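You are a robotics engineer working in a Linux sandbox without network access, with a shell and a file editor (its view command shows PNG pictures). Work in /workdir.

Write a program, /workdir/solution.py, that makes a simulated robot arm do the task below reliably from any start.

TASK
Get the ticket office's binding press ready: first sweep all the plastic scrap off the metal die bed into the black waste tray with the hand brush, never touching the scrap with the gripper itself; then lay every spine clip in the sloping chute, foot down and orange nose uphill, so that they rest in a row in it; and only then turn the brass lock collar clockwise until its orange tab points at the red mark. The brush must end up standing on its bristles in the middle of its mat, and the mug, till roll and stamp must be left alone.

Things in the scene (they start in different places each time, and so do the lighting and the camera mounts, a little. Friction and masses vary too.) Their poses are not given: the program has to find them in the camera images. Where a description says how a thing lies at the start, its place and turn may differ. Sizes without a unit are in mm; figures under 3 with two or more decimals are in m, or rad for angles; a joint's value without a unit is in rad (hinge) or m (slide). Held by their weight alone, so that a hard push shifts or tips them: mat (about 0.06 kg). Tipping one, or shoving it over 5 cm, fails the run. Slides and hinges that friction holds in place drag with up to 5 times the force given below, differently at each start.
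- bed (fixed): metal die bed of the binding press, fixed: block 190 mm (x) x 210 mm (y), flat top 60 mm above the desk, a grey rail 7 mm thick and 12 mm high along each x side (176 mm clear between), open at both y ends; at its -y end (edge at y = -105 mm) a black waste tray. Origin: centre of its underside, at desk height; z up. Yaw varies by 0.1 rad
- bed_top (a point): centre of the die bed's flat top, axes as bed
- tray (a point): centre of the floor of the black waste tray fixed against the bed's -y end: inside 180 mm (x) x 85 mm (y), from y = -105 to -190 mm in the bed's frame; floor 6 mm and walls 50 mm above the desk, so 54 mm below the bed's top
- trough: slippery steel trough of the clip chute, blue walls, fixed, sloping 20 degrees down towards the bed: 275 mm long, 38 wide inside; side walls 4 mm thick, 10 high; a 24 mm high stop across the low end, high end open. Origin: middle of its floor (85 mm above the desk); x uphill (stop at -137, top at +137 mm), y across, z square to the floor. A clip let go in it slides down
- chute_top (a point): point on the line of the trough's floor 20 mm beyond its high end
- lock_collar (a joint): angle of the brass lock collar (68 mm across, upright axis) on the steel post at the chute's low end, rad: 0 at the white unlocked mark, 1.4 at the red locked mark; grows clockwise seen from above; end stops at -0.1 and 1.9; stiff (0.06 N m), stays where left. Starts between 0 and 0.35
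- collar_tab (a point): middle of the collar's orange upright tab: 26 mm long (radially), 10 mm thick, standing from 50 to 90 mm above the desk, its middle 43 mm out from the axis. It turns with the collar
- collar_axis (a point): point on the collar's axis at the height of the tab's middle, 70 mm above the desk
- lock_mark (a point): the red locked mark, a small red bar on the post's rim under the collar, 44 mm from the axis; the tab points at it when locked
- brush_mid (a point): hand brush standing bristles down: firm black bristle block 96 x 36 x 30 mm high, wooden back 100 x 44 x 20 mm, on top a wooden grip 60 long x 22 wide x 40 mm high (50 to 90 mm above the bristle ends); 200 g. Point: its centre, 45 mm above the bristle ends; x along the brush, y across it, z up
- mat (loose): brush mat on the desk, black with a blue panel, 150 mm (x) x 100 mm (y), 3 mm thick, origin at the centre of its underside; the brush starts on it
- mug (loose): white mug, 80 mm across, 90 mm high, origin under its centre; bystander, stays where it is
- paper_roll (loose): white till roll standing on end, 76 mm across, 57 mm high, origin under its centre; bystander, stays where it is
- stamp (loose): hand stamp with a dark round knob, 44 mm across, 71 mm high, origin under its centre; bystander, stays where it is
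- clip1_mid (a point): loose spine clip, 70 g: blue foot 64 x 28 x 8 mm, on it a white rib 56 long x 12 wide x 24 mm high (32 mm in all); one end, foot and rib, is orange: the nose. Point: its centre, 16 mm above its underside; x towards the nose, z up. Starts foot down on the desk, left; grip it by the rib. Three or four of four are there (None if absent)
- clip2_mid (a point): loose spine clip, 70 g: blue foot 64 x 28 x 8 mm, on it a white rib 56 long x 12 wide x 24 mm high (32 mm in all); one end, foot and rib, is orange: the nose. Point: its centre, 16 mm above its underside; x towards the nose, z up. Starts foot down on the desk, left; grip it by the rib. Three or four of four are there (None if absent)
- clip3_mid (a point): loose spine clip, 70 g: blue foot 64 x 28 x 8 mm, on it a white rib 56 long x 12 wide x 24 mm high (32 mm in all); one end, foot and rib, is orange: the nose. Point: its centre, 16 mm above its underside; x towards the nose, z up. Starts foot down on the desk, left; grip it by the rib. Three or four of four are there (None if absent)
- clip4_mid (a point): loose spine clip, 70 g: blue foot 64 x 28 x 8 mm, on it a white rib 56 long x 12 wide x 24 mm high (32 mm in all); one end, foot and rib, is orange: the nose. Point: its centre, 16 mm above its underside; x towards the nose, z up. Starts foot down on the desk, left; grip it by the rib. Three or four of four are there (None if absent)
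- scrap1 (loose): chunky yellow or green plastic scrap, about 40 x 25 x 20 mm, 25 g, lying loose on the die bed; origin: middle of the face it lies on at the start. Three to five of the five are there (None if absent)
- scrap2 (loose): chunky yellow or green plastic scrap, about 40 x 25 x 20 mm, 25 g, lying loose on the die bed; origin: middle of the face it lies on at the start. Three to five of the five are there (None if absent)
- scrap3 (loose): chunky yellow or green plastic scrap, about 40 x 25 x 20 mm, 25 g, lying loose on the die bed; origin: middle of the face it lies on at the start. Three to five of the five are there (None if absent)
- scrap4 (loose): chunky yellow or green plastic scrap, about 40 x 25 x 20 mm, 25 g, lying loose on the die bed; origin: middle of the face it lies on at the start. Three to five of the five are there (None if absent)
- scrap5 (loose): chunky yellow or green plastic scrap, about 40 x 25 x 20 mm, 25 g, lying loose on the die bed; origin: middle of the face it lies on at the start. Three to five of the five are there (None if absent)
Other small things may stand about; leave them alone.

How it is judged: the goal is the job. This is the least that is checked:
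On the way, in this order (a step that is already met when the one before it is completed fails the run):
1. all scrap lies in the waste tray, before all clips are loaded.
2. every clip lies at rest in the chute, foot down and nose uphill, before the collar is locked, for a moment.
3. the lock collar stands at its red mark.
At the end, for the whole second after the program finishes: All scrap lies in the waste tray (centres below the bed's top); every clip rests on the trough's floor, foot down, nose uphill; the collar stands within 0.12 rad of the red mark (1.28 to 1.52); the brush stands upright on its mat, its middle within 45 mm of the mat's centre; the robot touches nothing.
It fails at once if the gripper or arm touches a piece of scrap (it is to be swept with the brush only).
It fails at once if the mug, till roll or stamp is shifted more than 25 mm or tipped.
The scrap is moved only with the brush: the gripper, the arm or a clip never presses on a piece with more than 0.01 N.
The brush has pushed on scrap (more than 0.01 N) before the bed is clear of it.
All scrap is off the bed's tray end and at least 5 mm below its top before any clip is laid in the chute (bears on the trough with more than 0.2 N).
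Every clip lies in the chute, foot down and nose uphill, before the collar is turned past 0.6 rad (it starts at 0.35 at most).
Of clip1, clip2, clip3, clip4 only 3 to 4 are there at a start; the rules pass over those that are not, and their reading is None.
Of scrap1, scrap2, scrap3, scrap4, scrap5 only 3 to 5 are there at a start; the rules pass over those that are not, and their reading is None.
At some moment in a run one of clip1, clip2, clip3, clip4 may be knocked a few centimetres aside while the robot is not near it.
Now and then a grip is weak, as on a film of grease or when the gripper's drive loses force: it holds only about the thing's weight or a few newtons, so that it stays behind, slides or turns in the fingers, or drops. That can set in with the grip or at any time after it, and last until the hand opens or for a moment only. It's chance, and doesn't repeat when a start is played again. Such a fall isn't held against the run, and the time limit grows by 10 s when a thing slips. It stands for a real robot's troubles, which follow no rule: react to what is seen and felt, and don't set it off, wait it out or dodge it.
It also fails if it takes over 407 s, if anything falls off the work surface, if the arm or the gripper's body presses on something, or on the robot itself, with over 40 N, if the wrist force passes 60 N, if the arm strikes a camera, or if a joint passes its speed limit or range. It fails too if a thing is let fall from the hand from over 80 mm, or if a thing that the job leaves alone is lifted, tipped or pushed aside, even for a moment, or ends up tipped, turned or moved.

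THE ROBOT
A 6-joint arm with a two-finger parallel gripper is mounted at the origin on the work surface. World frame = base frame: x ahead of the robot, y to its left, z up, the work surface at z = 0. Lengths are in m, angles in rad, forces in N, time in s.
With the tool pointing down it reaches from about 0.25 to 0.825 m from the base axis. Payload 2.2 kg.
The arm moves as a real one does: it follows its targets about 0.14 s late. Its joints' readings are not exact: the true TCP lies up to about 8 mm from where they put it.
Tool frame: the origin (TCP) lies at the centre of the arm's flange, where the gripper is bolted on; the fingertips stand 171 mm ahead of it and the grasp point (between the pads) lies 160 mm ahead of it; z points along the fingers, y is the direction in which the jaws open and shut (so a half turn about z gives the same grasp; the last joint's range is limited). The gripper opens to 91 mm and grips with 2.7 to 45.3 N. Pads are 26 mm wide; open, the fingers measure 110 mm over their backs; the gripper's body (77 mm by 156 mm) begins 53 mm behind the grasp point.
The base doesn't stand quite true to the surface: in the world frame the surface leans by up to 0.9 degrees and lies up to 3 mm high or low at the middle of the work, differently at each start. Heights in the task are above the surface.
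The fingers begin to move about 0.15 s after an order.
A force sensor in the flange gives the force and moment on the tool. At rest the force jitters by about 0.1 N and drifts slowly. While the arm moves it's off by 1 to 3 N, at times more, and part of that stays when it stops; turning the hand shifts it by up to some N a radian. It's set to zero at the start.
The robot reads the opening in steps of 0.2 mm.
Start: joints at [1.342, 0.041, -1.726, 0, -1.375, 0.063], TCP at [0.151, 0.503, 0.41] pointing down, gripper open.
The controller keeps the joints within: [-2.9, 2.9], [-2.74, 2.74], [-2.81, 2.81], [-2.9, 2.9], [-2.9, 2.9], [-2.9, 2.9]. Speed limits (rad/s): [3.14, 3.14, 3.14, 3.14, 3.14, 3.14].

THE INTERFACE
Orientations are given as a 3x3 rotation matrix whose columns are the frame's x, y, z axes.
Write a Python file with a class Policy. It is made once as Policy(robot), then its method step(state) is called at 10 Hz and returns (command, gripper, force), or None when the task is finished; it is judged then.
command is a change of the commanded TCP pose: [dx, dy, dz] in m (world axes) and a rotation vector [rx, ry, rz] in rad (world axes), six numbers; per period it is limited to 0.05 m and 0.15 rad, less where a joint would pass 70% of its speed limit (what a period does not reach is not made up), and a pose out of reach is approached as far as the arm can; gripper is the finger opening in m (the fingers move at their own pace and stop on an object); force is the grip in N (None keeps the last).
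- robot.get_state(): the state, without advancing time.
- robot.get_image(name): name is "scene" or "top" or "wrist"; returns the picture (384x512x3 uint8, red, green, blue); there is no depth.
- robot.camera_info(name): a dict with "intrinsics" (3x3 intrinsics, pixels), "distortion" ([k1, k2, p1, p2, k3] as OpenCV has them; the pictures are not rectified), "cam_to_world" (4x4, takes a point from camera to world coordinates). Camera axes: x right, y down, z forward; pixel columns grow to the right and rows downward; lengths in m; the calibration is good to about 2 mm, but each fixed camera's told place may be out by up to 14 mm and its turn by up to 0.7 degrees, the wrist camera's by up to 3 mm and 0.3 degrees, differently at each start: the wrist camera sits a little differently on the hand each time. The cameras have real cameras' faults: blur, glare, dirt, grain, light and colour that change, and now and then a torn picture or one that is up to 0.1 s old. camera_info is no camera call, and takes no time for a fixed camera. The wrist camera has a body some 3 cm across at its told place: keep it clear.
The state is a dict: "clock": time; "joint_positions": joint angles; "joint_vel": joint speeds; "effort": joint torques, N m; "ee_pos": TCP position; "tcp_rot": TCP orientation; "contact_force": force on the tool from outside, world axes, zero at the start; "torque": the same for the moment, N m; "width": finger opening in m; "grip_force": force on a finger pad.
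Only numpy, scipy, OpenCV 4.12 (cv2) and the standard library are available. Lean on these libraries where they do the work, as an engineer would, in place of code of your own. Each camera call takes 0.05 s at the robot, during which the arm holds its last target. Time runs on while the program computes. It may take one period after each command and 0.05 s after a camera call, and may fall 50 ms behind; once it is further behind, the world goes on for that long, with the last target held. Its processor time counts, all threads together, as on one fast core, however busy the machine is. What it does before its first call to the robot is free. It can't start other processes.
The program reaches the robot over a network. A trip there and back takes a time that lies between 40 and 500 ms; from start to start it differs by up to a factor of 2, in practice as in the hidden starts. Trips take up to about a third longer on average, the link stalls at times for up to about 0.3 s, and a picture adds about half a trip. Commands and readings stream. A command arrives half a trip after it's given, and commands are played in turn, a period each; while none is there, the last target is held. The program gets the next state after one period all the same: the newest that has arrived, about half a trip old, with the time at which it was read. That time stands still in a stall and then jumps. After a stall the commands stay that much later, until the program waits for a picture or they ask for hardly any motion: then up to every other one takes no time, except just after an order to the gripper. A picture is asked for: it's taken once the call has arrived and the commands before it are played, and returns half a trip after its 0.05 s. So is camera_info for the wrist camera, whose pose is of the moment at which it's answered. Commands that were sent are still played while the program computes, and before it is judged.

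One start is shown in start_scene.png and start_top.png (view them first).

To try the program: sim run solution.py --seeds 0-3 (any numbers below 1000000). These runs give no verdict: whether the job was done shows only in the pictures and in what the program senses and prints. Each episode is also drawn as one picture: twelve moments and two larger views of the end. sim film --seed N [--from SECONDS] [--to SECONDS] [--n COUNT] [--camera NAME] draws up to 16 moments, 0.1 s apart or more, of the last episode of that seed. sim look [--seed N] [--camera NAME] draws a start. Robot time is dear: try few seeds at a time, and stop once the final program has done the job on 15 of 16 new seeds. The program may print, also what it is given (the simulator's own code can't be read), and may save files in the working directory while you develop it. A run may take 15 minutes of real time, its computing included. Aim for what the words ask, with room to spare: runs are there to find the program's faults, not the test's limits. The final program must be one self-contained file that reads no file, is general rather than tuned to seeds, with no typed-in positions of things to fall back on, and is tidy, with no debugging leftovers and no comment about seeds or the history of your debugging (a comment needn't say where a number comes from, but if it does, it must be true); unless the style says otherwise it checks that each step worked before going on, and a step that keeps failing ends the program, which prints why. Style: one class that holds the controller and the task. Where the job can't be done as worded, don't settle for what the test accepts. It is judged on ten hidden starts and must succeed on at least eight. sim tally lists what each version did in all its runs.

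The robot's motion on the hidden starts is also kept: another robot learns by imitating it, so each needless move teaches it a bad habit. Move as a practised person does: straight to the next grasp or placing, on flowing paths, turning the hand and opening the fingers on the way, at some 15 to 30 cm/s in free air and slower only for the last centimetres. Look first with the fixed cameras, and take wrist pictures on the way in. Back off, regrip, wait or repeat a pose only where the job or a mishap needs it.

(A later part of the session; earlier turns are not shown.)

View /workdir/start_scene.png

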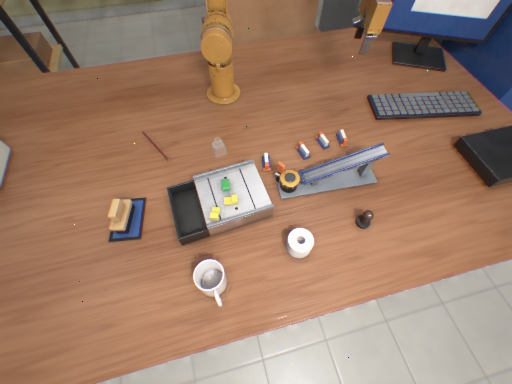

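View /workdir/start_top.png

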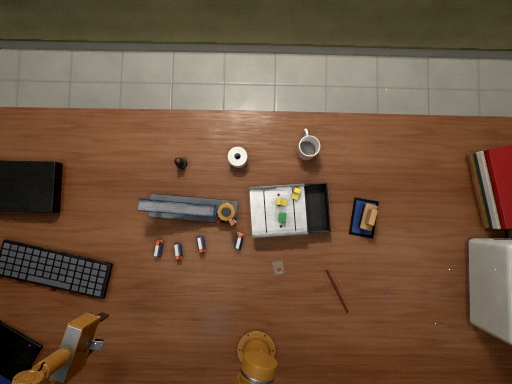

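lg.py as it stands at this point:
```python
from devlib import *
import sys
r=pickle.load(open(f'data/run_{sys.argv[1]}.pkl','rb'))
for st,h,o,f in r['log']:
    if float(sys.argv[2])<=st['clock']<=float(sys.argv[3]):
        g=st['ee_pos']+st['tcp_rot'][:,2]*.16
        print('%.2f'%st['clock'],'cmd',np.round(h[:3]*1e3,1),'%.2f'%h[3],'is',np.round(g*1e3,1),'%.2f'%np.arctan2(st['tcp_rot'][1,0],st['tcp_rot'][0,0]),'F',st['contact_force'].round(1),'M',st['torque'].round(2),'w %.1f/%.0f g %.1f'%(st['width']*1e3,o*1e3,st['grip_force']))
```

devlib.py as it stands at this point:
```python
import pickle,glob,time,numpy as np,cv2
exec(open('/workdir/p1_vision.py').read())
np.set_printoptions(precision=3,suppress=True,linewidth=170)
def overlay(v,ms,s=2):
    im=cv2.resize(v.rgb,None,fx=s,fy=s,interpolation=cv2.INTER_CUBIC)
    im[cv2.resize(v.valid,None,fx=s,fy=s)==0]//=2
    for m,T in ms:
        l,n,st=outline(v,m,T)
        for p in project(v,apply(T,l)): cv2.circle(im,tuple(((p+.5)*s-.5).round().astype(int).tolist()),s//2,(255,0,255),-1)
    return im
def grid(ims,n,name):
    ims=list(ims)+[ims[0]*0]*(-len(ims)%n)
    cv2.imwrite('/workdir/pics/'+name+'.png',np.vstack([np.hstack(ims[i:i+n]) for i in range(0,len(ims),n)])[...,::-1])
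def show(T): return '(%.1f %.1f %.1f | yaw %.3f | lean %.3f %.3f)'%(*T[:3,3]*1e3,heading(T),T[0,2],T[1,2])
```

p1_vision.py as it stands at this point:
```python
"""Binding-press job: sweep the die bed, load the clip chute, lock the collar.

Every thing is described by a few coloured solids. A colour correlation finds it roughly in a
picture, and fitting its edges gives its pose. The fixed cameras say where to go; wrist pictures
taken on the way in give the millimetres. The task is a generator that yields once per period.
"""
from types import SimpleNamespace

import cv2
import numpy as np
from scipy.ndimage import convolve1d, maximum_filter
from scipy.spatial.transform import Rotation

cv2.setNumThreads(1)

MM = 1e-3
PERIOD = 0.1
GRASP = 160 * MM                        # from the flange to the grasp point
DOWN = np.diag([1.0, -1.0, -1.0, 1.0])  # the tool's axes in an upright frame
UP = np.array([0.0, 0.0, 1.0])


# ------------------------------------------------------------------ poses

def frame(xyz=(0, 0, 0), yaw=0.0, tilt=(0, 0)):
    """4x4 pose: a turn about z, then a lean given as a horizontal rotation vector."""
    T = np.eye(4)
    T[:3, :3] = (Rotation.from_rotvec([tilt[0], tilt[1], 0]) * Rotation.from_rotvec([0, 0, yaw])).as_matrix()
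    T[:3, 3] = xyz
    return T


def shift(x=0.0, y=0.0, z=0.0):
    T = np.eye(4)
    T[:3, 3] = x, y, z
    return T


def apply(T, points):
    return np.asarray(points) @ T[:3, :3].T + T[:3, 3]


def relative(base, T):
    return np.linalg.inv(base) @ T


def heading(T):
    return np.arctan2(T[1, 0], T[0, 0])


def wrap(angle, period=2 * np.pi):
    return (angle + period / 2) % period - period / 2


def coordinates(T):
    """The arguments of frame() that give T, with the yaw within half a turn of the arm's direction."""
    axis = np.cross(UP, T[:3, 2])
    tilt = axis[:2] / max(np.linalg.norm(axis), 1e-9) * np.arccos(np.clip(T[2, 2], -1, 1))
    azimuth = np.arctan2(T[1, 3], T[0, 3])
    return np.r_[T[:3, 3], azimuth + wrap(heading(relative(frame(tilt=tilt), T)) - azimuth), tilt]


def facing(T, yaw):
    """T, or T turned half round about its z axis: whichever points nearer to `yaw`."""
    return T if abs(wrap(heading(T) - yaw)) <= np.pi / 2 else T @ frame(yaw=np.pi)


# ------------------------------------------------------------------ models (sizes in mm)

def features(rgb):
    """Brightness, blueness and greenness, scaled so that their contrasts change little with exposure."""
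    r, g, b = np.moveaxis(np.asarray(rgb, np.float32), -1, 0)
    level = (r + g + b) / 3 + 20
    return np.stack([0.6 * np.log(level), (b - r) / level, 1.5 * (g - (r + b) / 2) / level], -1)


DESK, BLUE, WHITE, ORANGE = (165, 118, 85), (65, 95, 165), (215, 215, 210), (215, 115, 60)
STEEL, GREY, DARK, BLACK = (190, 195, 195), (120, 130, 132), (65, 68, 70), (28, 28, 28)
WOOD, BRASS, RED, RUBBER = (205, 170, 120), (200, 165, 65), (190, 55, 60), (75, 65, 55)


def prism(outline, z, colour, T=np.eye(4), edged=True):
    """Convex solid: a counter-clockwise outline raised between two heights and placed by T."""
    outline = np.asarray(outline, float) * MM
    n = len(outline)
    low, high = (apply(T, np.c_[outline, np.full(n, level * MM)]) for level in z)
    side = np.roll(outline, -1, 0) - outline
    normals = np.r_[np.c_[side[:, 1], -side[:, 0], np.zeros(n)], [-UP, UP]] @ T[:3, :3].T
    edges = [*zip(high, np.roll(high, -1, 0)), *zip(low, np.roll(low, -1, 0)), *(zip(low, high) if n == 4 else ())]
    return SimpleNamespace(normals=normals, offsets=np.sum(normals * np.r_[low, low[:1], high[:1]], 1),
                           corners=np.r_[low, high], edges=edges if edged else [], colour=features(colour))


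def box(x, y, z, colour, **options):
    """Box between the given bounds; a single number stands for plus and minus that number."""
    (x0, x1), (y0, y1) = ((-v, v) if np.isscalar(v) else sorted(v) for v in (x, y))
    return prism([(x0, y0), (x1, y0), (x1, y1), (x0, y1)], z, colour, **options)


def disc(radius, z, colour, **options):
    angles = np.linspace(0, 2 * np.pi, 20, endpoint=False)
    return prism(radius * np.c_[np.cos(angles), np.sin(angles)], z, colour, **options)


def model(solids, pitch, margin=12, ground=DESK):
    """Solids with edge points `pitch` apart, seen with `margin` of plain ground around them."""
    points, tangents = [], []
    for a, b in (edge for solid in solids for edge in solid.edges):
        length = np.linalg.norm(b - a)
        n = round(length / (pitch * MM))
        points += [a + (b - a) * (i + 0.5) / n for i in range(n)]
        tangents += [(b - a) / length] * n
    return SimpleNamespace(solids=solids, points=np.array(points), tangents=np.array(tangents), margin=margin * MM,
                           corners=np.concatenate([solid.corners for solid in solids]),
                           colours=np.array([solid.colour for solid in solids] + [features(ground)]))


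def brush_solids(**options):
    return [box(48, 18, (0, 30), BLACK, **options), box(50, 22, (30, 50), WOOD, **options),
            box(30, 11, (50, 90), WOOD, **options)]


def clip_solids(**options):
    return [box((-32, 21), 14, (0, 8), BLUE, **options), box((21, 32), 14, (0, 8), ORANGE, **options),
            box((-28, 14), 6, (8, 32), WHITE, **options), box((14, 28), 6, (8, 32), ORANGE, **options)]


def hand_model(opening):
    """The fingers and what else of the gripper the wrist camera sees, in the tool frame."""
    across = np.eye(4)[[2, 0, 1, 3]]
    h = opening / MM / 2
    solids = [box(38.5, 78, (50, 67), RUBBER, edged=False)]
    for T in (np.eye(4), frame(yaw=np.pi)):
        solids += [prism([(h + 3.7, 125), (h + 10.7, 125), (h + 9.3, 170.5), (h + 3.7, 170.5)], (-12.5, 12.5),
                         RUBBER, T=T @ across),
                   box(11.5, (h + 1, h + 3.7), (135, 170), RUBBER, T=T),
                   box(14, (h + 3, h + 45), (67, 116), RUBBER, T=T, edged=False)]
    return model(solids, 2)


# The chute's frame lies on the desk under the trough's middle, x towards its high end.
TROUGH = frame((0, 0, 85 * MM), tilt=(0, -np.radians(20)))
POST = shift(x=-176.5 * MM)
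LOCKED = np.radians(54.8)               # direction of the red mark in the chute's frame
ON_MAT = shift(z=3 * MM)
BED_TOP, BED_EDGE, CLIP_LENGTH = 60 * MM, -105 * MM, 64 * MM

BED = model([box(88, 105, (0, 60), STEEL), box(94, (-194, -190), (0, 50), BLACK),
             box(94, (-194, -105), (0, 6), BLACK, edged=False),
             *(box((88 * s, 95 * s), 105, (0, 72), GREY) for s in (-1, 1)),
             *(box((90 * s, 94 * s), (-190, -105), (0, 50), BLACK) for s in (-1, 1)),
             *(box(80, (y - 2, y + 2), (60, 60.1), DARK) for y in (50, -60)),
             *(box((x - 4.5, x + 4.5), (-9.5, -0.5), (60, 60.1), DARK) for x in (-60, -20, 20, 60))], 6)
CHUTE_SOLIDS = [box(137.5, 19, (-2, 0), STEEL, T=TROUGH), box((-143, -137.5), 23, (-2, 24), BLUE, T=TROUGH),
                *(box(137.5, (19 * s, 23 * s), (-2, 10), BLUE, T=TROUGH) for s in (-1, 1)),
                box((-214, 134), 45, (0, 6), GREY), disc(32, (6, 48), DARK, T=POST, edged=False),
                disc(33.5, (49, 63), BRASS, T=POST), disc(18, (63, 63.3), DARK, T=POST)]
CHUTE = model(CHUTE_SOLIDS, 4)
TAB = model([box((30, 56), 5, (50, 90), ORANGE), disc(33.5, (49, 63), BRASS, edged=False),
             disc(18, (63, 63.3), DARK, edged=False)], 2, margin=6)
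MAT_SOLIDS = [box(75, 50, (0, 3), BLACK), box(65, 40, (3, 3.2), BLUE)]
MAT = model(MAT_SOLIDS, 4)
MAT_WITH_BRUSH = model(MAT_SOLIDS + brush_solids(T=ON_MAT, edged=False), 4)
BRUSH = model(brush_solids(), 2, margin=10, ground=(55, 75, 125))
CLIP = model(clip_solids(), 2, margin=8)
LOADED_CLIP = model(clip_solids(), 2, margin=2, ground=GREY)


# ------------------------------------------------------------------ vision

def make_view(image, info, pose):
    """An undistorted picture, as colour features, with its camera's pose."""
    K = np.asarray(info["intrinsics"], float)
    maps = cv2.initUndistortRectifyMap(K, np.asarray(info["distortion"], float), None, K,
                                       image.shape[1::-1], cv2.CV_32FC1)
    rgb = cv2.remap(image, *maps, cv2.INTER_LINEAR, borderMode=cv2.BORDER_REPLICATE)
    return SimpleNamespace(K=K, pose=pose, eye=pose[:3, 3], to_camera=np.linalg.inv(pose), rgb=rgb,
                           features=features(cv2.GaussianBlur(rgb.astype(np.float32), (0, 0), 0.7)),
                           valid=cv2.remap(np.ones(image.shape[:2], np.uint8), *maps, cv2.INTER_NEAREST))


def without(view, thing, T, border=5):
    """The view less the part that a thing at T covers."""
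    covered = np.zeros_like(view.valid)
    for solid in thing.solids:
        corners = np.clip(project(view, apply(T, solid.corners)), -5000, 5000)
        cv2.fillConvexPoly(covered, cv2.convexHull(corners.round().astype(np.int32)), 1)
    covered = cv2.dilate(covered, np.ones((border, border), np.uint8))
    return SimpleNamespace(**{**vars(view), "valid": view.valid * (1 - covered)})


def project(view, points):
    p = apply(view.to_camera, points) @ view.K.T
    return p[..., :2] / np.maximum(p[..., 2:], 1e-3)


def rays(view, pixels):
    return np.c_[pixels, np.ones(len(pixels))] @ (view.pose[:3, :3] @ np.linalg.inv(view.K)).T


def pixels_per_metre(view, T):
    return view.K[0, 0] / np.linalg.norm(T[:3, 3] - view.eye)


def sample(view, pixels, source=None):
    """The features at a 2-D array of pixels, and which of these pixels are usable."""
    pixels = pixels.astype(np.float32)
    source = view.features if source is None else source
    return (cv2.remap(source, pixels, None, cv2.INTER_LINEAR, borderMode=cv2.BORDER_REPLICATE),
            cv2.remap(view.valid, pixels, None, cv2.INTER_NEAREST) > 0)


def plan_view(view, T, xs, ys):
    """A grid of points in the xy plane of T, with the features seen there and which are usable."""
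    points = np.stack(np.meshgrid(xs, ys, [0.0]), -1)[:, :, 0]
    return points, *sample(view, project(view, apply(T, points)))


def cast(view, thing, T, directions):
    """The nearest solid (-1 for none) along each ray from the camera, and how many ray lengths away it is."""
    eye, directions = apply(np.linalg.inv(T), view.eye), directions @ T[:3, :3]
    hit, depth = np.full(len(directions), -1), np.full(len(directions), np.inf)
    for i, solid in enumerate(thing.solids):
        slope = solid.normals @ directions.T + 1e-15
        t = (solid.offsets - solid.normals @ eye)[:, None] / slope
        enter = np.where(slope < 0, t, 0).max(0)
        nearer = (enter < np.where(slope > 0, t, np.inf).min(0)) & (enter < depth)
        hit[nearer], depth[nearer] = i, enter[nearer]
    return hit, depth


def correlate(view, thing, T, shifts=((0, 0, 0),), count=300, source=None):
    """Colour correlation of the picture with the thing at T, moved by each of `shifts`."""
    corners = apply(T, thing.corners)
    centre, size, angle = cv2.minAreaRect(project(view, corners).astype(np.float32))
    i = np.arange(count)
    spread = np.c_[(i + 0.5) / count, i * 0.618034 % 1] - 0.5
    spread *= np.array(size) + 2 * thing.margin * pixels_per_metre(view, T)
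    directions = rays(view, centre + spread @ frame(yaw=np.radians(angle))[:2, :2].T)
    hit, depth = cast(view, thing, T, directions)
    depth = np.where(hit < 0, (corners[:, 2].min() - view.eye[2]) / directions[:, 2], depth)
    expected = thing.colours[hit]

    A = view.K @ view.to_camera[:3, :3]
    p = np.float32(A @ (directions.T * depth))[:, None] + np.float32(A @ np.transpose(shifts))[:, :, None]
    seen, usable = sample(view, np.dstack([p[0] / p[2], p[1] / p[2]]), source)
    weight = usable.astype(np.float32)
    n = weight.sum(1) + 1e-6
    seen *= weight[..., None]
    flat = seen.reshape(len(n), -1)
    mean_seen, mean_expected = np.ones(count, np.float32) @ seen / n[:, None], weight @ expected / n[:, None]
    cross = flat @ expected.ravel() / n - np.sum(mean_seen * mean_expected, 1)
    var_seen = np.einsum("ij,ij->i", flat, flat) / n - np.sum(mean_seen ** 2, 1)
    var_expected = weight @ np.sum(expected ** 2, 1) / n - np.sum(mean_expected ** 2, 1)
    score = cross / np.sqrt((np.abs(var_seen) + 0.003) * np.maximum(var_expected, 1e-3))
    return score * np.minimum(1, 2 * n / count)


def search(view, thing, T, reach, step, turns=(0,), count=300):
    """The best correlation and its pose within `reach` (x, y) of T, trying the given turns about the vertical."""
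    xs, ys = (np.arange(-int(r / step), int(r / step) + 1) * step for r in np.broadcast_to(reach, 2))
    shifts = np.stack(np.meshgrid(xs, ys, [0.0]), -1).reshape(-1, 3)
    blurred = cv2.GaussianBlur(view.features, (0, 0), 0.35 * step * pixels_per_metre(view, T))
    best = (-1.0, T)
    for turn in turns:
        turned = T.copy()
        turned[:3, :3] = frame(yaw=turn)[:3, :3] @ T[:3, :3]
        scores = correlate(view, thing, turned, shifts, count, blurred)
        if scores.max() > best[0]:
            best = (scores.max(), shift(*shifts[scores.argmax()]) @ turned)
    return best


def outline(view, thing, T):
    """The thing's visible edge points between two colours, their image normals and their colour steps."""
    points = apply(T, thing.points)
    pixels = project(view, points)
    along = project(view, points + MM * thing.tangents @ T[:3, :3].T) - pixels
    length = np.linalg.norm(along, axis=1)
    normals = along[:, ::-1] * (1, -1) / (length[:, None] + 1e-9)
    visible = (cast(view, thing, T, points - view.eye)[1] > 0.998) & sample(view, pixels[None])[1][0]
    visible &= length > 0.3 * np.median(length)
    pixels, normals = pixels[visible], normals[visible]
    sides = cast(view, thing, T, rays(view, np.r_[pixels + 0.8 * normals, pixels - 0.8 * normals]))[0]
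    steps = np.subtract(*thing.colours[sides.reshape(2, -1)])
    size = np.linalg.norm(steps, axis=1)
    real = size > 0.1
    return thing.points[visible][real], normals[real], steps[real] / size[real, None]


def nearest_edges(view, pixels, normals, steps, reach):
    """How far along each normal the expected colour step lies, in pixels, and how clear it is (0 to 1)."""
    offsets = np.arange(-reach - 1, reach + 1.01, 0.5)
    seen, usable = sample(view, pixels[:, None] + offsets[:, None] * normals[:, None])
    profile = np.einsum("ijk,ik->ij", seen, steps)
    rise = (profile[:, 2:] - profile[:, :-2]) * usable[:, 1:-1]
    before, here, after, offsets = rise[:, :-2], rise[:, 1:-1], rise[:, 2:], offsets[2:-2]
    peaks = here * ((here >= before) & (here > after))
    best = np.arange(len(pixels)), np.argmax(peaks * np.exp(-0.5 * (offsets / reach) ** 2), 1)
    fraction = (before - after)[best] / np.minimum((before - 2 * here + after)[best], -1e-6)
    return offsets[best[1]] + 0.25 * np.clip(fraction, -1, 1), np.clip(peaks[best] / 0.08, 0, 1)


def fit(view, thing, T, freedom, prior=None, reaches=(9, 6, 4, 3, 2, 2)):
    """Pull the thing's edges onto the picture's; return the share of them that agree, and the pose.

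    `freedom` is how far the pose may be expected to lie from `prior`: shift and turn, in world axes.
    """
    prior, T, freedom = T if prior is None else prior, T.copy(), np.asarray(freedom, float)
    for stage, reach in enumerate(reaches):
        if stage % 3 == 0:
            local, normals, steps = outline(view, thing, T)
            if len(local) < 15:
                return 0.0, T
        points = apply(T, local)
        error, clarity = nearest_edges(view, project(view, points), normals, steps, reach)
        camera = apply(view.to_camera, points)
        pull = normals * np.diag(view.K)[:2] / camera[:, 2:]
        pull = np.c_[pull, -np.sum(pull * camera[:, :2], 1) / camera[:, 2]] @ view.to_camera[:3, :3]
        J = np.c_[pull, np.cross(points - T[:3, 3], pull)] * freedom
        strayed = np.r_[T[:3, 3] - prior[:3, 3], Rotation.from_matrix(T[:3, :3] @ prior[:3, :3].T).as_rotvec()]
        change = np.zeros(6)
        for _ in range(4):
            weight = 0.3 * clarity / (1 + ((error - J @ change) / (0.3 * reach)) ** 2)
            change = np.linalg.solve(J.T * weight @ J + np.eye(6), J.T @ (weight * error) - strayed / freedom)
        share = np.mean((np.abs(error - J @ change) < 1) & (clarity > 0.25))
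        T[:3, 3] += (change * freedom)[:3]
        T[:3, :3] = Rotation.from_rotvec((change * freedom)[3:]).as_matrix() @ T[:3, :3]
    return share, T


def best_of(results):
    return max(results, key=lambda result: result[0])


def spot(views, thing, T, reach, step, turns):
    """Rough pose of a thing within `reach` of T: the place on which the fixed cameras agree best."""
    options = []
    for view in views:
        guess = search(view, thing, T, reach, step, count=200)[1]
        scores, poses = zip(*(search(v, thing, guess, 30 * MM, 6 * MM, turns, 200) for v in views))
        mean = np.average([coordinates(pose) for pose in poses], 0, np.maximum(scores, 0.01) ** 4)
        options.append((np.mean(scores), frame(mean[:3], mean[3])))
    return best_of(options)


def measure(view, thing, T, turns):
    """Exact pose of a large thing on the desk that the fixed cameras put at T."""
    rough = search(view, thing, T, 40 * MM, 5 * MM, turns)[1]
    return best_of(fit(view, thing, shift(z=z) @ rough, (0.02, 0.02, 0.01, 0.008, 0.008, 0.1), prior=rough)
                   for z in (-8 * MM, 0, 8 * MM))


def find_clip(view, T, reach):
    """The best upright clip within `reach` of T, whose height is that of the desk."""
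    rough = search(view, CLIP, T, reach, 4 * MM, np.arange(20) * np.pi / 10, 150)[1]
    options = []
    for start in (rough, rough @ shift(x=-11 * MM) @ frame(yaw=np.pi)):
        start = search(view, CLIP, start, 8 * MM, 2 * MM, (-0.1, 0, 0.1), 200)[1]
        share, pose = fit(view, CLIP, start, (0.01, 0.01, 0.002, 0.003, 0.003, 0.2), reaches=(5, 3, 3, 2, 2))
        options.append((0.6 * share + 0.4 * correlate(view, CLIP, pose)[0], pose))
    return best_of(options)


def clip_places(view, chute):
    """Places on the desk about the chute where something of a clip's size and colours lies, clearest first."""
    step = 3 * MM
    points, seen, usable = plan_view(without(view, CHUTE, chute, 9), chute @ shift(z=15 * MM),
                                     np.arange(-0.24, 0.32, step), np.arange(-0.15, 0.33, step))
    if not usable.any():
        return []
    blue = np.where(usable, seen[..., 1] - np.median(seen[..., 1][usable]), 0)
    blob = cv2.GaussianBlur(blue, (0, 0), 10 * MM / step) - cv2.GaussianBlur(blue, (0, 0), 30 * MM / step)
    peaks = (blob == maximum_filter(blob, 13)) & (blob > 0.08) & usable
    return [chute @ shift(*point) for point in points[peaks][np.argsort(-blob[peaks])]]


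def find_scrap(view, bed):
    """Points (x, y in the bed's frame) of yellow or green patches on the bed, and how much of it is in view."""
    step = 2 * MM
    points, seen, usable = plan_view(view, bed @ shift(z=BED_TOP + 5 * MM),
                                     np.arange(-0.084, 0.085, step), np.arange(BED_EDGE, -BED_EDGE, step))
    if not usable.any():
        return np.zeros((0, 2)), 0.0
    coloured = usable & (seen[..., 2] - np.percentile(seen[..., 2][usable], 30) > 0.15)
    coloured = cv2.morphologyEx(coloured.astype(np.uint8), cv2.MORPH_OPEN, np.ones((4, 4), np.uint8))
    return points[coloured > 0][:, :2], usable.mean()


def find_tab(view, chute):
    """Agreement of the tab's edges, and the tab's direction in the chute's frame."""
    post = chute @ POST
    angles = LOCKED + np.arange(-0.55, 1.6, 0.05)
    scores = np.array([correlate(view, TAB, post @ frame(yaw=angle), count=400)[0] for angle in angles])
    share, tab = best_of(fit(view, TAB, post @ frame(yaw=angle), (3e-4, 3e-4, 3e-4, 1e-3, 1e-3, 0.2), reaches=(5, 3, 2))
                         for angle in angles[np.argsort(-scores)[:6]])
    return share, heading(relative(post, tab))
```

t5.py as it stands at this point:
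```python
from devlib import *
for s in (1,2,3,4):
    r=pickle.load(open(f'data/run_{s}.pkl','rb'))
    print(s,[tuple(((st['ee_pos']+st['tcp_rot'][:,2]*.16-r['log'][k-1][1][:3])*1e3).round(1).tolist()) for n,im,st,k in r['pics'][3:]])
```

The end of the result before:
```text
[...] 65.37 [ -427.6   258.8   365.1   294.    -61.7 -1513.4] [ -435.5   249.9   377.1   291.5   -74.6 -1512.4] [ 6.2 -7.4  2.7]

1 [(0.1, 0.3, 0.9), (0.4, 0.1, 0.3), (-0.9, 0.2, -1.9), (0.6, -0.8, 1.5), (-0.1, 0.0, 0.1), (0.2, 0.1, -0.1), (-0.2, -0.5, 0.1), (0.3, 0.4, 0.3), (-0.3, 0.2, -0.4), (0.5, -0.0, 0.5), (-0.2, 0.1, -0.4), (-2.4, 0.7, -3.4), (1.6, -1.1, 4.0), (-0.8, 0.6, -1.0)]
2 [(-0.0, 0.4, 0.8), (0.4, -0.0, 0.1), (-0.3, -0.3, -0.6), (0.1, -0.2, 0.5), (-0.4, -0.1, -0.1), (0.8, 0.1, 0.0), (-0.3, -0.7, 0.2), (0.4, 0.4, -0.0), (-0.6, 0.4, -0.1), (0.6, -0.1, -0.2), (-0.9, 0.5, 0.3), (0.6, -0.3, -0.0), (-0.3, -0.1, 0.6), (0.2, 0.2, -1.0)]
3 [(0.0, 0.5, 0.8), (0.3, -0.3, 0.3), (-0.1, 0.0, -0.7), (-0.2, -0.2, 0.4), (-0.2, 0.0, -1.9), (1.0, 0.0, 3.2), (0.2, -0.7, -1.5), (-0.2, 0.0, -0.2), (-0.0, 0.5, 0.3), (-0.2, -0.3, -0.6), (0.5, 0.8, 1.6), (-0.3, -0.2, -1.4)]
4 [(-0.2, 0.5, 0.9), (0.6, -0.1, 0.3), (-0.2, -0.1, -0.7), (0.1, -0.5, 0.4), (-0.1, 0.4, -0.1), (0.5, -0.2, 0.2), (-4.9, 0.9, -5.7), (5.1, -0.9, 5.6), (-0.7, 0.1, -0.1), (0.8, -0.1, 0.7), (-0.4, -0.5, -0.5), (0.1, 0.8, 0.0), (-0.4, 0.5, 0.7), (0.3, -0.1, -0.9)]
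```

```bash
cd /workdir; python3 - <<'E'
s=open('p1_vision.py').read()
s=s.replace("""    side = np.roll(outline, -1, 0) - outline
""","""    side = np.roll(outline, -1, 0) - outline
    side /= np.linalg.norm(side, axis=1, keepdims=True)
""")
s=s.replace('''def model(solids, pitch, margin=12, ground=DESK):
    """Solids with edge points `pitch` apart, seen with `margin` of plain ground around them."""''','''def model(solids, pitch, margin=12, ground=DESK, creases=False):
    """Solids with edge points `pitch` apart, seen with `margin` of plain ground around them.

    With `creases`, every edge counts, whatever the colours on its two sides.
    """''')
s=s.replace("corners=np.concatenate([solid.corners for solid in solids]),","corners=np.concatenate([solid.corners for solid in solids]), creases=creases,")
s=s.replace("""    pixels, normals = pixels[visible], normals[visible]
""","""    pixels, normals = pixels[visible], normals[visible]
    if thing.creases:
        return thing.points[visible], normals, None
""")
s=s.replace("""    profile = np.einsum("ijk,ik->ij", seen, steps)
    rise = (profile[:, 2:] - profile[:, :-2]) * usable[:, 1:-1]
""","""    change = (seen[:, 2:] - seen[:, :-2]) * usable[:, 1:-1, None]
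    rise = np.linalg.norm(change, axis=2) if steps is None else np.einsum("ijk,ik->ij", change, steps)
""")
s=s.replace("CLIP = model(clip_solids(), 2, margin=8)","BRUSH_EDGES = model(brush_solids(), 2, creases=True)\nCLIP = model(clip_solids(), 2, margin=8)",1)
open('p1_vision.py','w').write(s)
E
cat >> devlib.py <<'E'
def getview(r,i):
    n,im,st,k=r['pics'][i]; T=shift(*st['ee_pos']);T[:3,:3]=st['tcp_rot']
    return without(make_view(im,r['info']['wrist'],T@r['mount']),hand_model(st['width']),T),T@shift(z=GRASP)@DOWN
def noted(r,word): return [(k,o[3],t) for t,k,o in r['notes'] if o and t.split()[2]==word]
E
cat > t6.py <<'E'
from devlib import *
ims=[];im2=[]
for s in (0,1,2,3,4):
    r=pickle.load(open(f'data/run_{s}.pkl','rb'))
    for k,_,_ in noted(r,'after'):
        v,H=getview(r,k)
        for M in (BRUSH,BRUSH_EDGES):
            sh,T=fit(v,M,H@shift(z=-.069),(0.005, 0.001, 0.005, 0.01, 0.1, 0.01),reaches=(5,4,3,2,2)); print(s,'%.2f'%sh,show(relative(H,T)))
        ims.append(overlay(v,[(M,T)],3)[300:1100,600:1200])
    for k,C,_ in noted(r,'chute')[-3:]:
        v,H=getview(r,k); post=C@POST; t=time.time()
        R=[fit(v,TAB,post@frame(yaw=a),(3e-4,3e-4,3e-4,1e-3,1e-3,.2),reaches=(5,3,2)) for a in LOCKED+np.arange(-.5,1.55,.08)]
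        print('  tab',k,round(time.time()-t,2),[(round(float(sh),2),round(float(LOCKED+1.4-heading(relative(C,T))),2),round(float(correlate(v,TAB,T)[0]),2)) for sh,T in sorted(R,key=lambda x:-x[0])[:5]])
        im2.append(ortho(v,post,.05) if 0 else cv2.remap(v.rgb,project(v,apply(post@shift(z=.048),np.stack(np.meshgrid(np.arange(-.07,.07,.0004),np.arange(.07,-.02,-.0004),[0.]),-1)[:,:,0])).astype(np.float32),None,cv2.INTER_CUBIC))
        for a in (LOCKED,LOCKED+1.4): cv2.line(im2[-1],(175,175),(int(175+200*np.cos(a)),int(175-200*np.sin(a))),(0,255,0),1)
grid(ims,5,'a');grid(im2,3,'b')
E
python3 t6.py
```

View /workdir/pics/a.png

View /workdir/pics/b.png

```text
0 0.63 (-0.9 0.4 -68.9 | yaw -0.001 | lean -0.013 0.001)
0 0.71 (-1.6 0.2 -71.7 | yaw -0.007 | lean -0.006 0.002)
  tab 14 0.02 [(0.0, 1.9, 0.0), (0.0, 1.82, 0.0), (0.0, 1.74, 0.0), (0.0, 1.66, 0.0), (0.0, 1.58, 0.0)]
  tab 15 0.08 [(0.44, 0.32, 0.42), (0.43, 0.32, 0.42), (0.25, 0.26, 0.42), (0.2, 1.41, 0.32), (0.2, 1.41, 0.32)]
  tab 16 0.08 [(0.46, 0.98, 0.42), (0.44, 0.98, 0.42), (0.37, 0.97, 0.42), (0.2, 1.55, 0.38), (0.19, 1.89, 0.34)]
1 0.02 (0.5 -0.0 -69.2 | yaw 0.000 | lean 0.036 -0.003)
1 0.05 (-1.4 0.3 -69.5 | yaw 0.001 | lean 0.014 -0.001)
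  tab 14 0.01 [(0.0, 1.9, 0.0), (0.0, 1.82, 0.0), (0.0, 1.74, 0.0), (0.0, 1.66, 0.0), (0.0, 1.58, 0.0)]
  tab 15 0.07 [(0.7, 0.08, 0.62), (0.65, 0.08, 0.62), (0.46, 0.06, 0.62), (0.32, 1.43, 0.52), (0.29, 1.43, 0.52)]
  tab 16 0.08 [(0.7, 1.34, 0.58), (0.68, 1.34, 0.58), (0.66, 1.34, 0.58), (0.2, 1.86, 0.46), (0.14, 1.85, 0.46)]
2 0.65 (0.1 0.6 -68.7 | yaw -0.001 | lean -0.016 0.001)
2 0.77 (-0.3 0.4 -72.2 | yaw -0.000 | lean -0.022 -0.002)
  tab 14 0.06 [(0.82, 0.28, 0.65), (0.81, 0.28, 0.65), (0.8, 0.28, 0.65), (0.76, 0.29, 0.65), (0.24, 1.46, 0.55)]
  tab 15 0.05 [(0.52, 0.31, 0.65), (0.52, 0.31, 0.65), (0.49, 0.31, 0.65), (0.21, 1.81, 0.48), (0.21, 1.85, 0.47)]
  tab 16 0.05 [(0.44, 1.36, 0.66), (0.37, 1.38, 0.66), (0.32, 1.42, 0.65), (0.23, 1.34, 0.66), (0.06, -0.02, 0.66)]
3 0.60 (1.5 0.5 -63.3 | yaw 0.004 | lean 0.053 0.002)
3 0.53 (-0.1 0.0 -67.6 | yaw -0.002 | lean 0.014 0.012)
  tab 12 0.06 [(0.89, 0.06, 0.65), (0.85, 0.06, 0.65), (0.83, 0.05, 0.65), (0.23, 1.64, 0.52), (0.21, 1.66, 0.51)]
  tab 13 0.07 [(0.66, 0.05, 0.63), (0.58, 0.07, 0.63), (0.55, 0.06, 0.63), (0.52, 0.11, 0.63), (0.27, 1.71, 0.46)]
  tab 14 0.07 [(0.54, 1.31, 0.54), (0.5, 1.32, 0.55), (0.4, 1.37, 0.54), (0.28, 1.71, 0.45), (0.28, 1.7, 0.45)]
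4 0.54 (1.0 0.1 -69.0 | yaw 0.002 | lean 0.045 0.004)
4 0.53 (0.5 0.2 -66.2 | yaw 0.002 | lean 0.009 -0.001)
  tab 14 0.07 [(0.6, 0.29, 0.6), (0.6, 0.29, 0.6), (0.59, 0.29, 0.6), (0.29, 1.46, 0.51), (0.27, 1.46, 0.51)]
  tab 15 0.07 [(0.76, 0.33, 0.66), (0.75, 0.33, 0.66), (0.35, 1.9, 0.41), (0.28, 0.36, 0.66), (0.21, 1.17, 0.59)]
  tab 16 0.07 [(0.5, 1.34, 0.57), (0.47, 1.35, 0.57), (0.43, 1.37, 0.57), (0.22, 1.87, 0.44), (0.18, 1.85, 0.44)]
```

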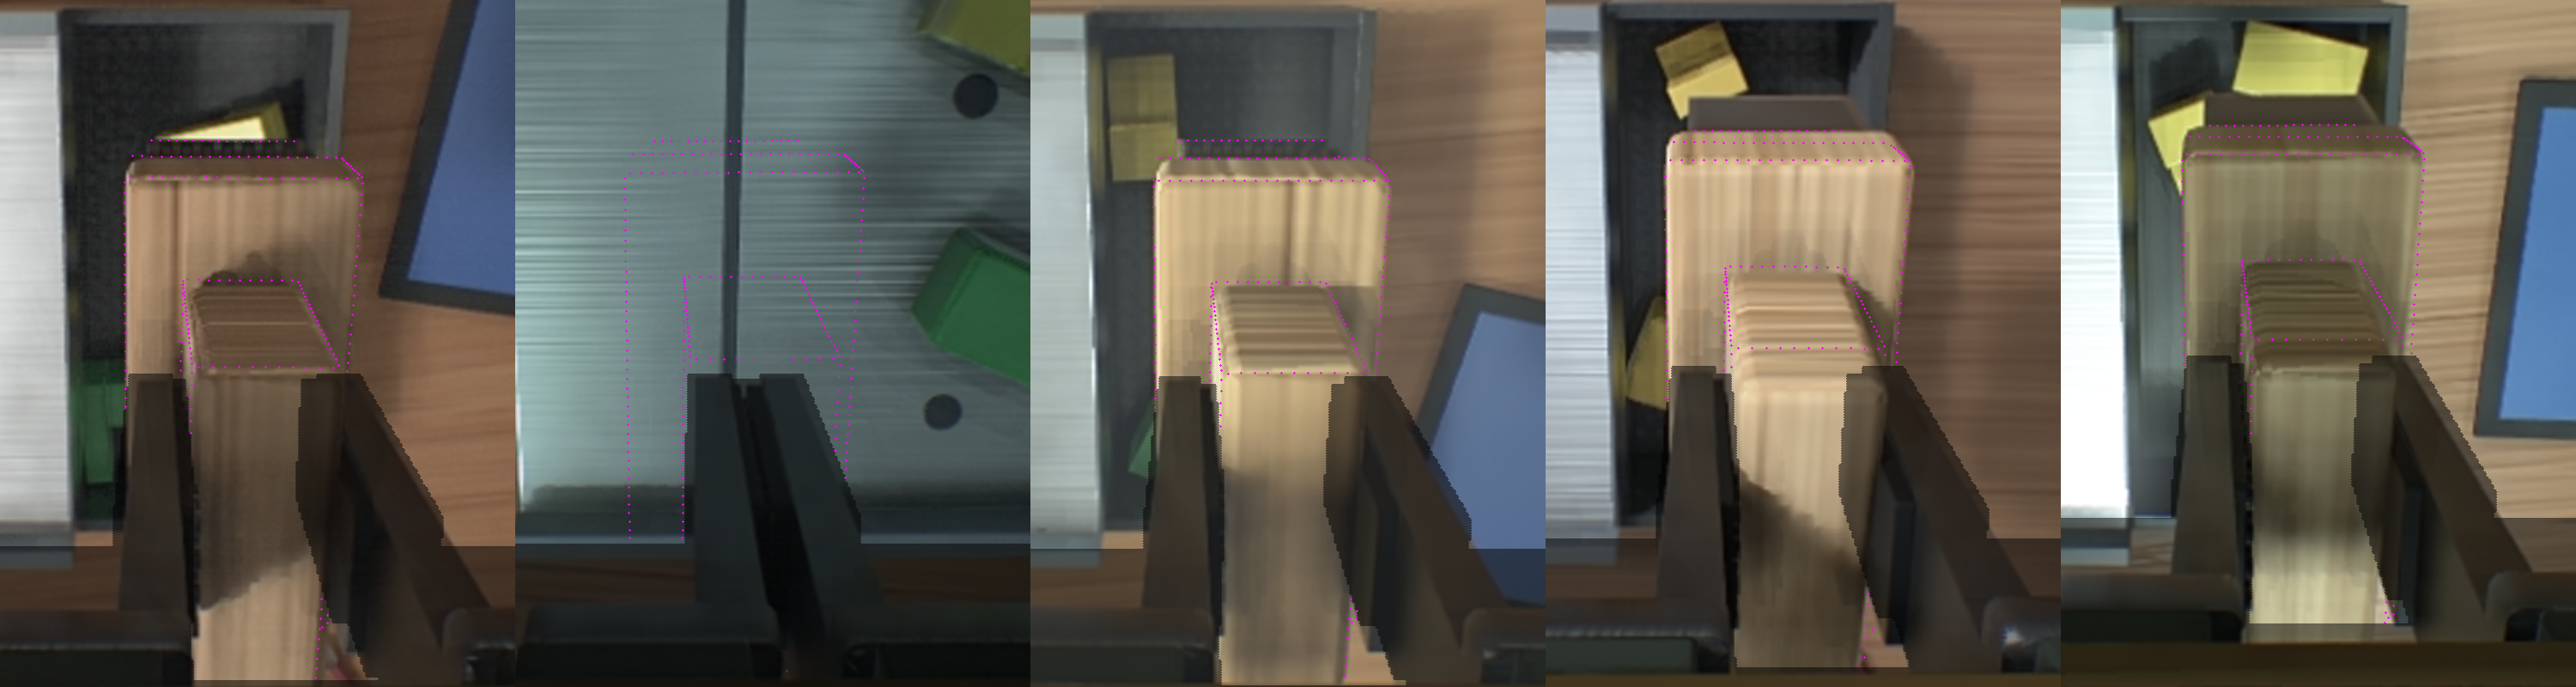

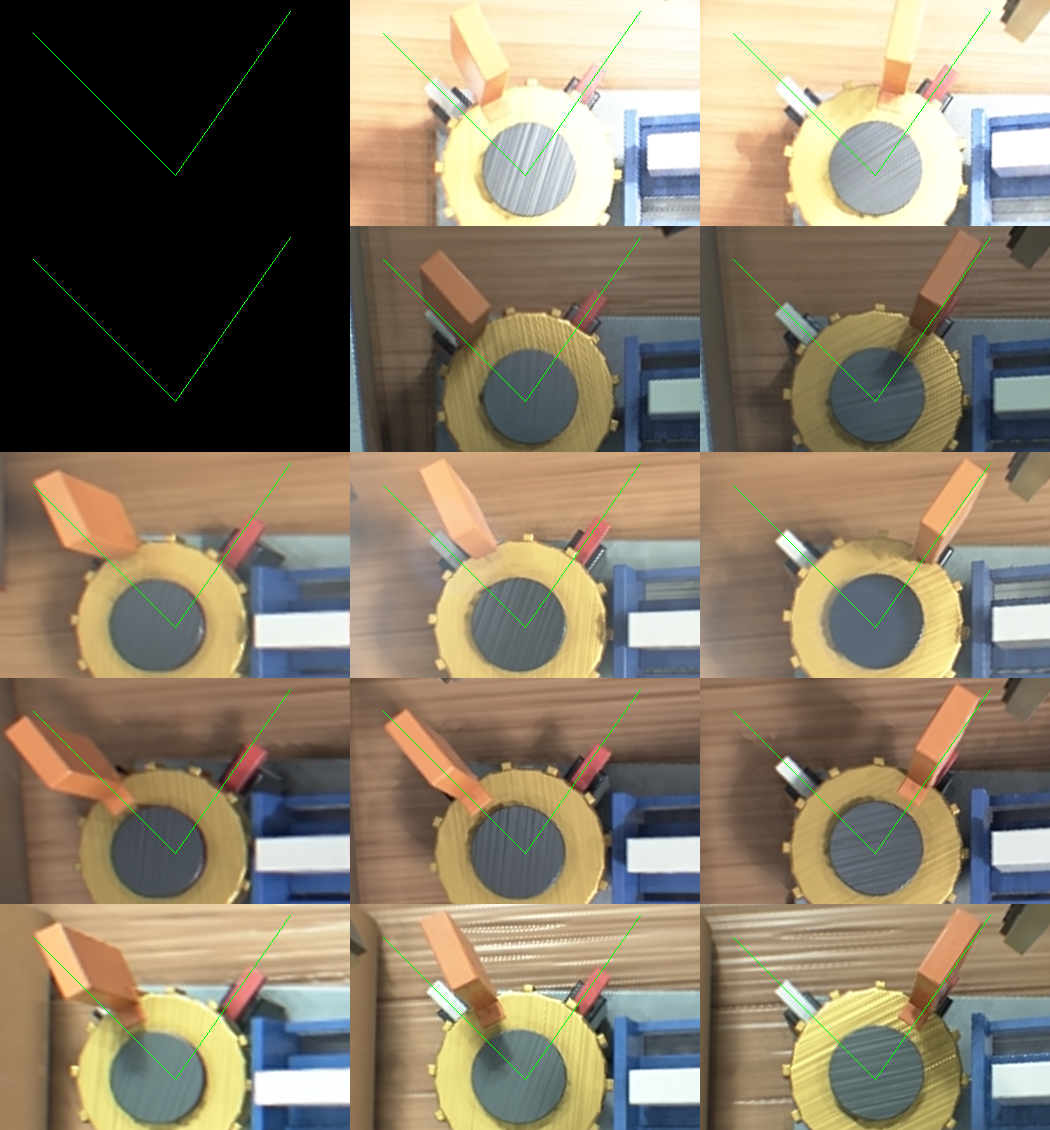

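```bash
cd /workdir; python3 lg.py 3 17 21.5 | cut -c1-150; cat > t7.py <<'E'
from devlib import *
ims=[]
for s in (0,1,2,3,4):
    r=pickle.load(open(f'data/run_{s}.pkl','rb'))
    for k,_,_ in noted(r,'after'):
        v,H=getview(r,k);t=time.time()
        R=[(p,z,*fit(v,BRUSH_EDGES,H@frame(tilt=(0,p))@shift(z=z-.069),(0.005, 0.001, 0.005, 0.01, 0.1, 0.01),reaches=(5,3,2))) for p in np.arange(-.4,.41,.1) for z in (0,-.008,-.016)]
        R.sort(key=lambda x:-x[2]); print(time.time()-t)
        for p,z,sh,T in R[:4]: print(s,round(p,1),z,'%.2f'%sh,show(relative(H,T)))
        ims.append(overlay(v,[(BRUSH_EDGES,R[0][3])],3)[300:1100,600:1200])
grid(ims,5,'a')
E
python3 t7.py
```

```text
17.04 cmd [469.9 -15.8 134.4] 0.01 is [470.1 -14.8 131.3] 0.01 F [-2.4 -1.5  8. ] M [ 0.25  0.69 -0.03] w 21.8/0 g 34.9
17.15 cmd [469.9 -19.2 134.4] 0.01 is [470.1 -14.8 131.3] 0.01 F [-2.2 -1.7  7.9] M [ 0.25  0.68 -0.02] w 21.8/0 g 34.9
17.23 cmd [470.  -26.1 134.5] 0.01 is [470.1 -14.8 131.3] 0.01 F [-2.3 -1.5  8. ] M [ 0.26  0.68 -0.03] w 21.8/0 g 34.9
17.34 cmd [470.1 -36.4 134.5] 0.01 is [470.1 -14.8 131.3] 0.01 F [-2.2 -1.4  8. ] M [ 0.25  0.68 -0.02] w 21.8/0 g 34.9
17.43 cmd [470.2 -49.  134.6] 0.01 is [470.1 -14.8 131.3] 0.01 F [-2.3 -1.6  8. ] M [ 0.26  0.69 -0.03] w 21.8/0 g 34.9
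17.53 cmd [470.4 -62.7 134.7] 0.01 is [470.1 -14.8 131.3] 0.01 F [-2.3 -1.6  8. ] M [ 0.26  0.68 -0.03] w 21.8/0 g 34.9
17.62 cmd [470.5 -76.5 134.8] 0.01 is [470.1 -14.8 131.3] 0.01 F [-2.  -1.2  7.4] M [ 0.37  0.61 -0.04] w 21.8/0 g 34.9
17.75 cmd [470.6 -90.2 134.8] 0.01 is [470.1 -16.4 131.3] 0.01 F [0.5 0.  6.3] M [ 0.58  0.27 -0.04] w 21.8/0 g 34.9
17.83 cmd [ 470.8 -104.   134.9] 0.01 is [470.  -19.5 131.3] 0.01 F [0.1 1.  5.6] M [ 0.54  0.25 -0.03] w 21.8/0 g 34.9
17.93 cmd [ 470.9 -117.7  135. ] 0.01 is [469.7 -25.6 131.3] 0.01 F [0.7 0.4 4.7] M [ 0.51  0.22 -0.05] w 21.8/0 g 34.9
18.05 cmd [ 471.1 -131.5  135.1] 0.01 is [468.8 -38.3 131.2] 0.01 F [ 0.  -0.5  5. ] M [ 0.53  0.19 -0.05] w 21.8/0 g 34.9
18.10 cmd [ 471.2 -144.7  136.1] 0.01 is [468.2 -44.5 131.2] 0.01 F [-1.5 -0.3  3.7] M [ 0.42  0.12 -0.02] w 21.8/0 g 34.9
18.23 cmd [ 471.3 -156.3  140.5] 0.01 is [468.  -61.5 131.2] 0.01 F [ 1.  -1.6 -1.6] M [ 0.05 -0.05 -0.01] w 21.8/0 g 34.9
18.35 cmd [ 472.2 -163.1  148.3] 0.01 is [468.5 -79.2 131.7] 0.01 F [ 0.6 -1.1 -2.7] M [-0.04 -0.02 -0.  ] w 21.8/0 g 35.0
18.45 cmd [ 474.6 -162.5  158.5] 0.01 is [469.5 -93.1 132.9] 0.01 F [ 0.4 -0.9 -2.7] M [ 0.11 -0.01 -0.05] w 21.8/0 g 35.0
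18.52 cmd [ 479.6 -152.8  167.8] 0.01 is [ 470.  -102.4  133.5] 0.01 F [ 1.5 -2.3 -2.1] M [-0.01 -0.01 -0.02] w 21.8/0 g 35.0
18.64 cmd [ 487.2 -134.9  173.6] 0.01 is [ 470.6 -119.6  134.2] 0.01 F [ 0.4 -1.5 -2.9] M [ 0.   -0.02 -0.02] w 21.8/0 g 35.0
18.75 cmd [ 496.7 -112.   175.8] 0.01 is [ 470.8 -134.3  134.8] 0.01 F [ 0.  -1.5 -3.9] M [-0.   -0.04 -0.01] w 21.8/0 g 35.0
18.85 cmd [507.2 -86.8 175.5] 0.01 is [ 470.8 -147.1  136.8] 0.01 F [-0.4 -2.2 -3.2] M [-0.07 -0.02 -0.01] w 21.8/0 g 35.0
18.95 cmd [517.3 -62.3 174.4] 0.01 is [ 471.1 -157.2  141.7] 0.01 F [ 0.8 -1.9 -3.2] M [-0.07 -0.03 -0.01] w 21.8/0 g 35.0
19.03 cmd [526.2 -40.8 171.7] 0.01 is [ 472.1 -161.9  147.8] 0.01 F [ 0.2 -2.6 -2.5] M [-0.11 -0.02 -0.02] w 21.8/0 g 35.0
19.15 cmd [533.  -24.6 166.4] 0.01 is [ 474.9 -161.1  157. ] 0.01 F [ 0.3 -3.1 -3.9] M [-0.16  0.02 -0.01] w 21.8/0 g 35.0
19.25 cmd [537.2 -15.1 158.6] 0.01 is [ 480.6 -150.8  165.8] 0.01 F [ 0.2 -3.8 -1.8] M [-0.13 -0.   -0.02] w 21.8/0 g 35.0
19.32 cmd [539.2 -12.5 149.9] 0.01 is [ 486.  -139.3  170.4] 0.01 F [ 1.1 -3.6 -3.8] M [-0.11 -0.02 -0.01] w 21.8/0 g 35.0
19.41 cmd [539.8 -15.8 142.4] 0.01 is [ 494.6 -119.7  175.6] 0.01 F [ 0.5 -3.4 -2.3] M [-0.08 -0.01 -0.02] w 21.8/0 g 35.0
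19.54 cmd [539.9 -23.4 137.7] 0.01 is [508.5 -87.1 177.7] 0.01 F [ 2.2 -2.3 -3. ] M [-0.03 -0.03 -0.01] w 21.8/0 g 35.0
19.63 cmd [540.  -34.1 135.6] 0.01 is [517.2 -65.  176.6] 0.01 F [ 1.3 -2.  -2.1] M [-0.02 -0.03 -0.02] w 21.8/0 g 35.0
19.75 cmd [540.2 -46.8 135.1] 0.01 is [525.6 -40.5 173. ] 0.01 F [ 0.3 -2.5 -1.8] M [ 0.01  0.03 -0.02] w 21.8/0 g 35.0
19.82 cmd [540.3 -60.5 135.1] 0.01 is [530.7 -28.5 169. ] 0.01 F [ 1.5 -2.9 -2.4] M [ 0.03 -0.05 -0.01] w 21.8/0 g 35.0
19.93 cmd [540.5 -74.2 135.2] 0.01 is [535.8 -18.1 160.8] 0.01 F [-0.4 -1.9 -2.1] M [ 0.05 -0.05 -0.02] w 21.8/0 g 35.0
20.01 cmd [540.6 -88.  135.3] 0.01 is [538.7 -14.5 153.8] 0.01 F [-0.2 -1.  -2.9] M [ 0.04 -0.02 -0.02] w 21.8/0 g 35.0
20.13 cmd [ 540.8 -101.7  135.3] 0.01 is [542.7 -15.2 146.5] 0.01 F [ 0.2 -1.7 -3.2] M [ 0.05 -0.02 -0.01] w 21.8/0 g 35.0
20.23 cmd [ 540.9 -115.5  135.4] 0.01 is [544.2 -21.7 143.4] 0.01 F [-3.1  0.9 13.5] M [ 0.73 -0.11  0.12] w 21.8/0 g 35.0
20.32 cmd [ 541.1 -129.2  135.5] 0.01 is [544.8 -29.9 142.3] 0.01 F [-2.4  2.8 10.8] M [ 0.94 -0.22  0.15] w 21.8/0 g 35.0
20.41 cmd [ 541.2 -142.6  136.3] 0.01 is [544.4 -41.  140.8] 0.01 F [-1.6  1.4 10.8] M [ 0.94 -0.24  0.16] w 21.8/0 g 35.0
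20.53 cmd [ 541.3 -154.4  140.2] 0.01 is [542.4 -57.7 138.3] 0.01 F [-1.3  1.2 11.9] M [ 0.91 -0.18  0.16] w 21.8/0 g 35.0
20.64 cmd [ 540.8 -165.1  148.4] 0.01 is [541.8 -72.4 137.6] 0.01 F [-1.8  2.4 12.5] M [ 1.03 -0.12  0.15] w 21.8/0 g 35.0
20.75 cmd [ 539.  -175.6  161.5] 0.01 is [542.1 -87.4 137.6] 0.01 F [-2.4  1.3 13.5] M [ 1.06 -0.08  0.14] w 21.8/0 g 35.0
20.85 cmd [ 536.  -186.4  176.4] 0.01 is [ 542.5 -101.3  137.5] 0.01 F [-1.4  1.7 13.5] M [ 1.05 -0.05  0.12] w 21.8/0 g 35.0
20.93 cmd [ 532.3 -197.1  189.4] 0.01 is [ 542.8 -112.9  137.5] 0.01 F [-0.9  2.6 14. ] M [ 1.04 -0.03  0.13] w 21.8/0 g 35.0
21.05 cmd [ 529.1 -205.6  198. ] 0.01 is [ 543.3 -129.1  137.5] 0.01 F [-2.1  2.1 10.2] M [ 0.91 -0.04  0.11] w 21.8/0 g 35.0
21.14 cmd [ 527.2 -210.8  201.7] 0.01 is [ 542.9 -141.2  137.6] 0.01 F [ 0.8 -0.2  2.8] M [ 0.33 -0.2   0.05] w 21.8/0 g 35.0
21.23 cmd [ 526.5 -212.6  202.9] 0.01 is [ 540.4 -152.4  138.7] 0.01 F [ 0.3 -1.2 -3.6] M [-0.04  0.02 -0.02] w 21.8/0 g 35.0
21.33 cmd [ 526.5 -212.6  202.9] 0.01 is [ 539.  -163.9  145.7] 0.01 F [ 0.1 -1.3 -4.8] M [-0.03 -0.01 -0.01] w 21.8/0 g 35.0
21.43 cmd [ 526.5 -212.6  202.9] 0.01 is [ 537.6 -175.1  156.8] 0.01 F [-0.  -0.5 -3.5] M [-0.04 -0.03 -0.01] w 21.8/0 g 35.0
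0.10717296600341797
0 0.2 0 0.74 (-11.1 0.2 -63.5 | yaw -0.002 | lean 0.190 -0.002)
0 0.3 0 0.69 (-18.3 0.2 -65.0 | yaw 0.004 | lean 0.295 -0.001)
0 -0.0 0 0.67 (-1.6 0.3 -71.5 | yaw -0.004 | lean -0.005 -0.001)
0 0.1 0 0.62 (-5.6 0.2 -68.8 | yaw -0.001 | lean 0.078 -0.004)
0.11858320236206055
1 0.2 -0.008 0.14 (-14.0 -0.1 -75.0 | yaw -0.000 | lean 0.195 0.000)
1 0.2 0 0.13 (-14.6 0.0 -67.5 | yaw 0.001 | lean 0.226 -0.003)
1 0.1 0 0.10 (-9.0 0.1 -66.8 | yaw -0.000 | lean 0.137 -0.004)
1 0.3 0 0.09 (-21.7 -0.0 -64.9 | yaw 0.001 | lean 0.327 -0.003)
0.11778473854064941
2 0.2 0 0.72 (-9.2 0.4 -65.8 | yaw -0.002 | lean 0.154 -0.002)
2 -0.0 0 0.72 (-0.7 0.3 -72.3 | yaw -0.000 | lean -0.010 -0.002)
2 0.1 0 0.65 (-4.5 0.2 -68.1 | yaw 0.002 | lean 0.075 -0.001)
2 -0.0 -0.008 0.65 (-2.1 0.1 -72.9 | yaw 0.000 | lean 0.021 0.002)
0.10750627517700195
3 -0.2 0 0.66 (9.2 0.2 -71.7 | yaw 0.006 | lean -0.167 0.001)
3 0.2 0 0.65 (-9.3 0.3 -62.5 | yaw 0.003 | lean 0.180 0.000)
3 0.1 0 0.64 (-6.6 0.4 -64.3 | yaw 0.003 | lean 0.120 0.001)
3 -0.1 0 0.60 (9.0 0.3 -71.8 | yaw 0.005 | lean -0.165 0.000)
0.09779214859008789
4 0.2 -0.008 0.76 (-11.5 0.4 -71.7 | yaw 0.005 | lean 0.178 -0.006)
4 0.2 0 0.75 (-11.2 0.3 -68.2 | yaw 0.008 | lean 0.187 -0.004)
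4 0.1 0 0.67 (-5.6 0.4 -66.4 | yaw -0.000 | lean 0.089 -0.004)
4 0.1 -0.008 0.66 (-7.1 0.4 -73.7 | yaw 0.005 | lean 0.093 -0.003)
```

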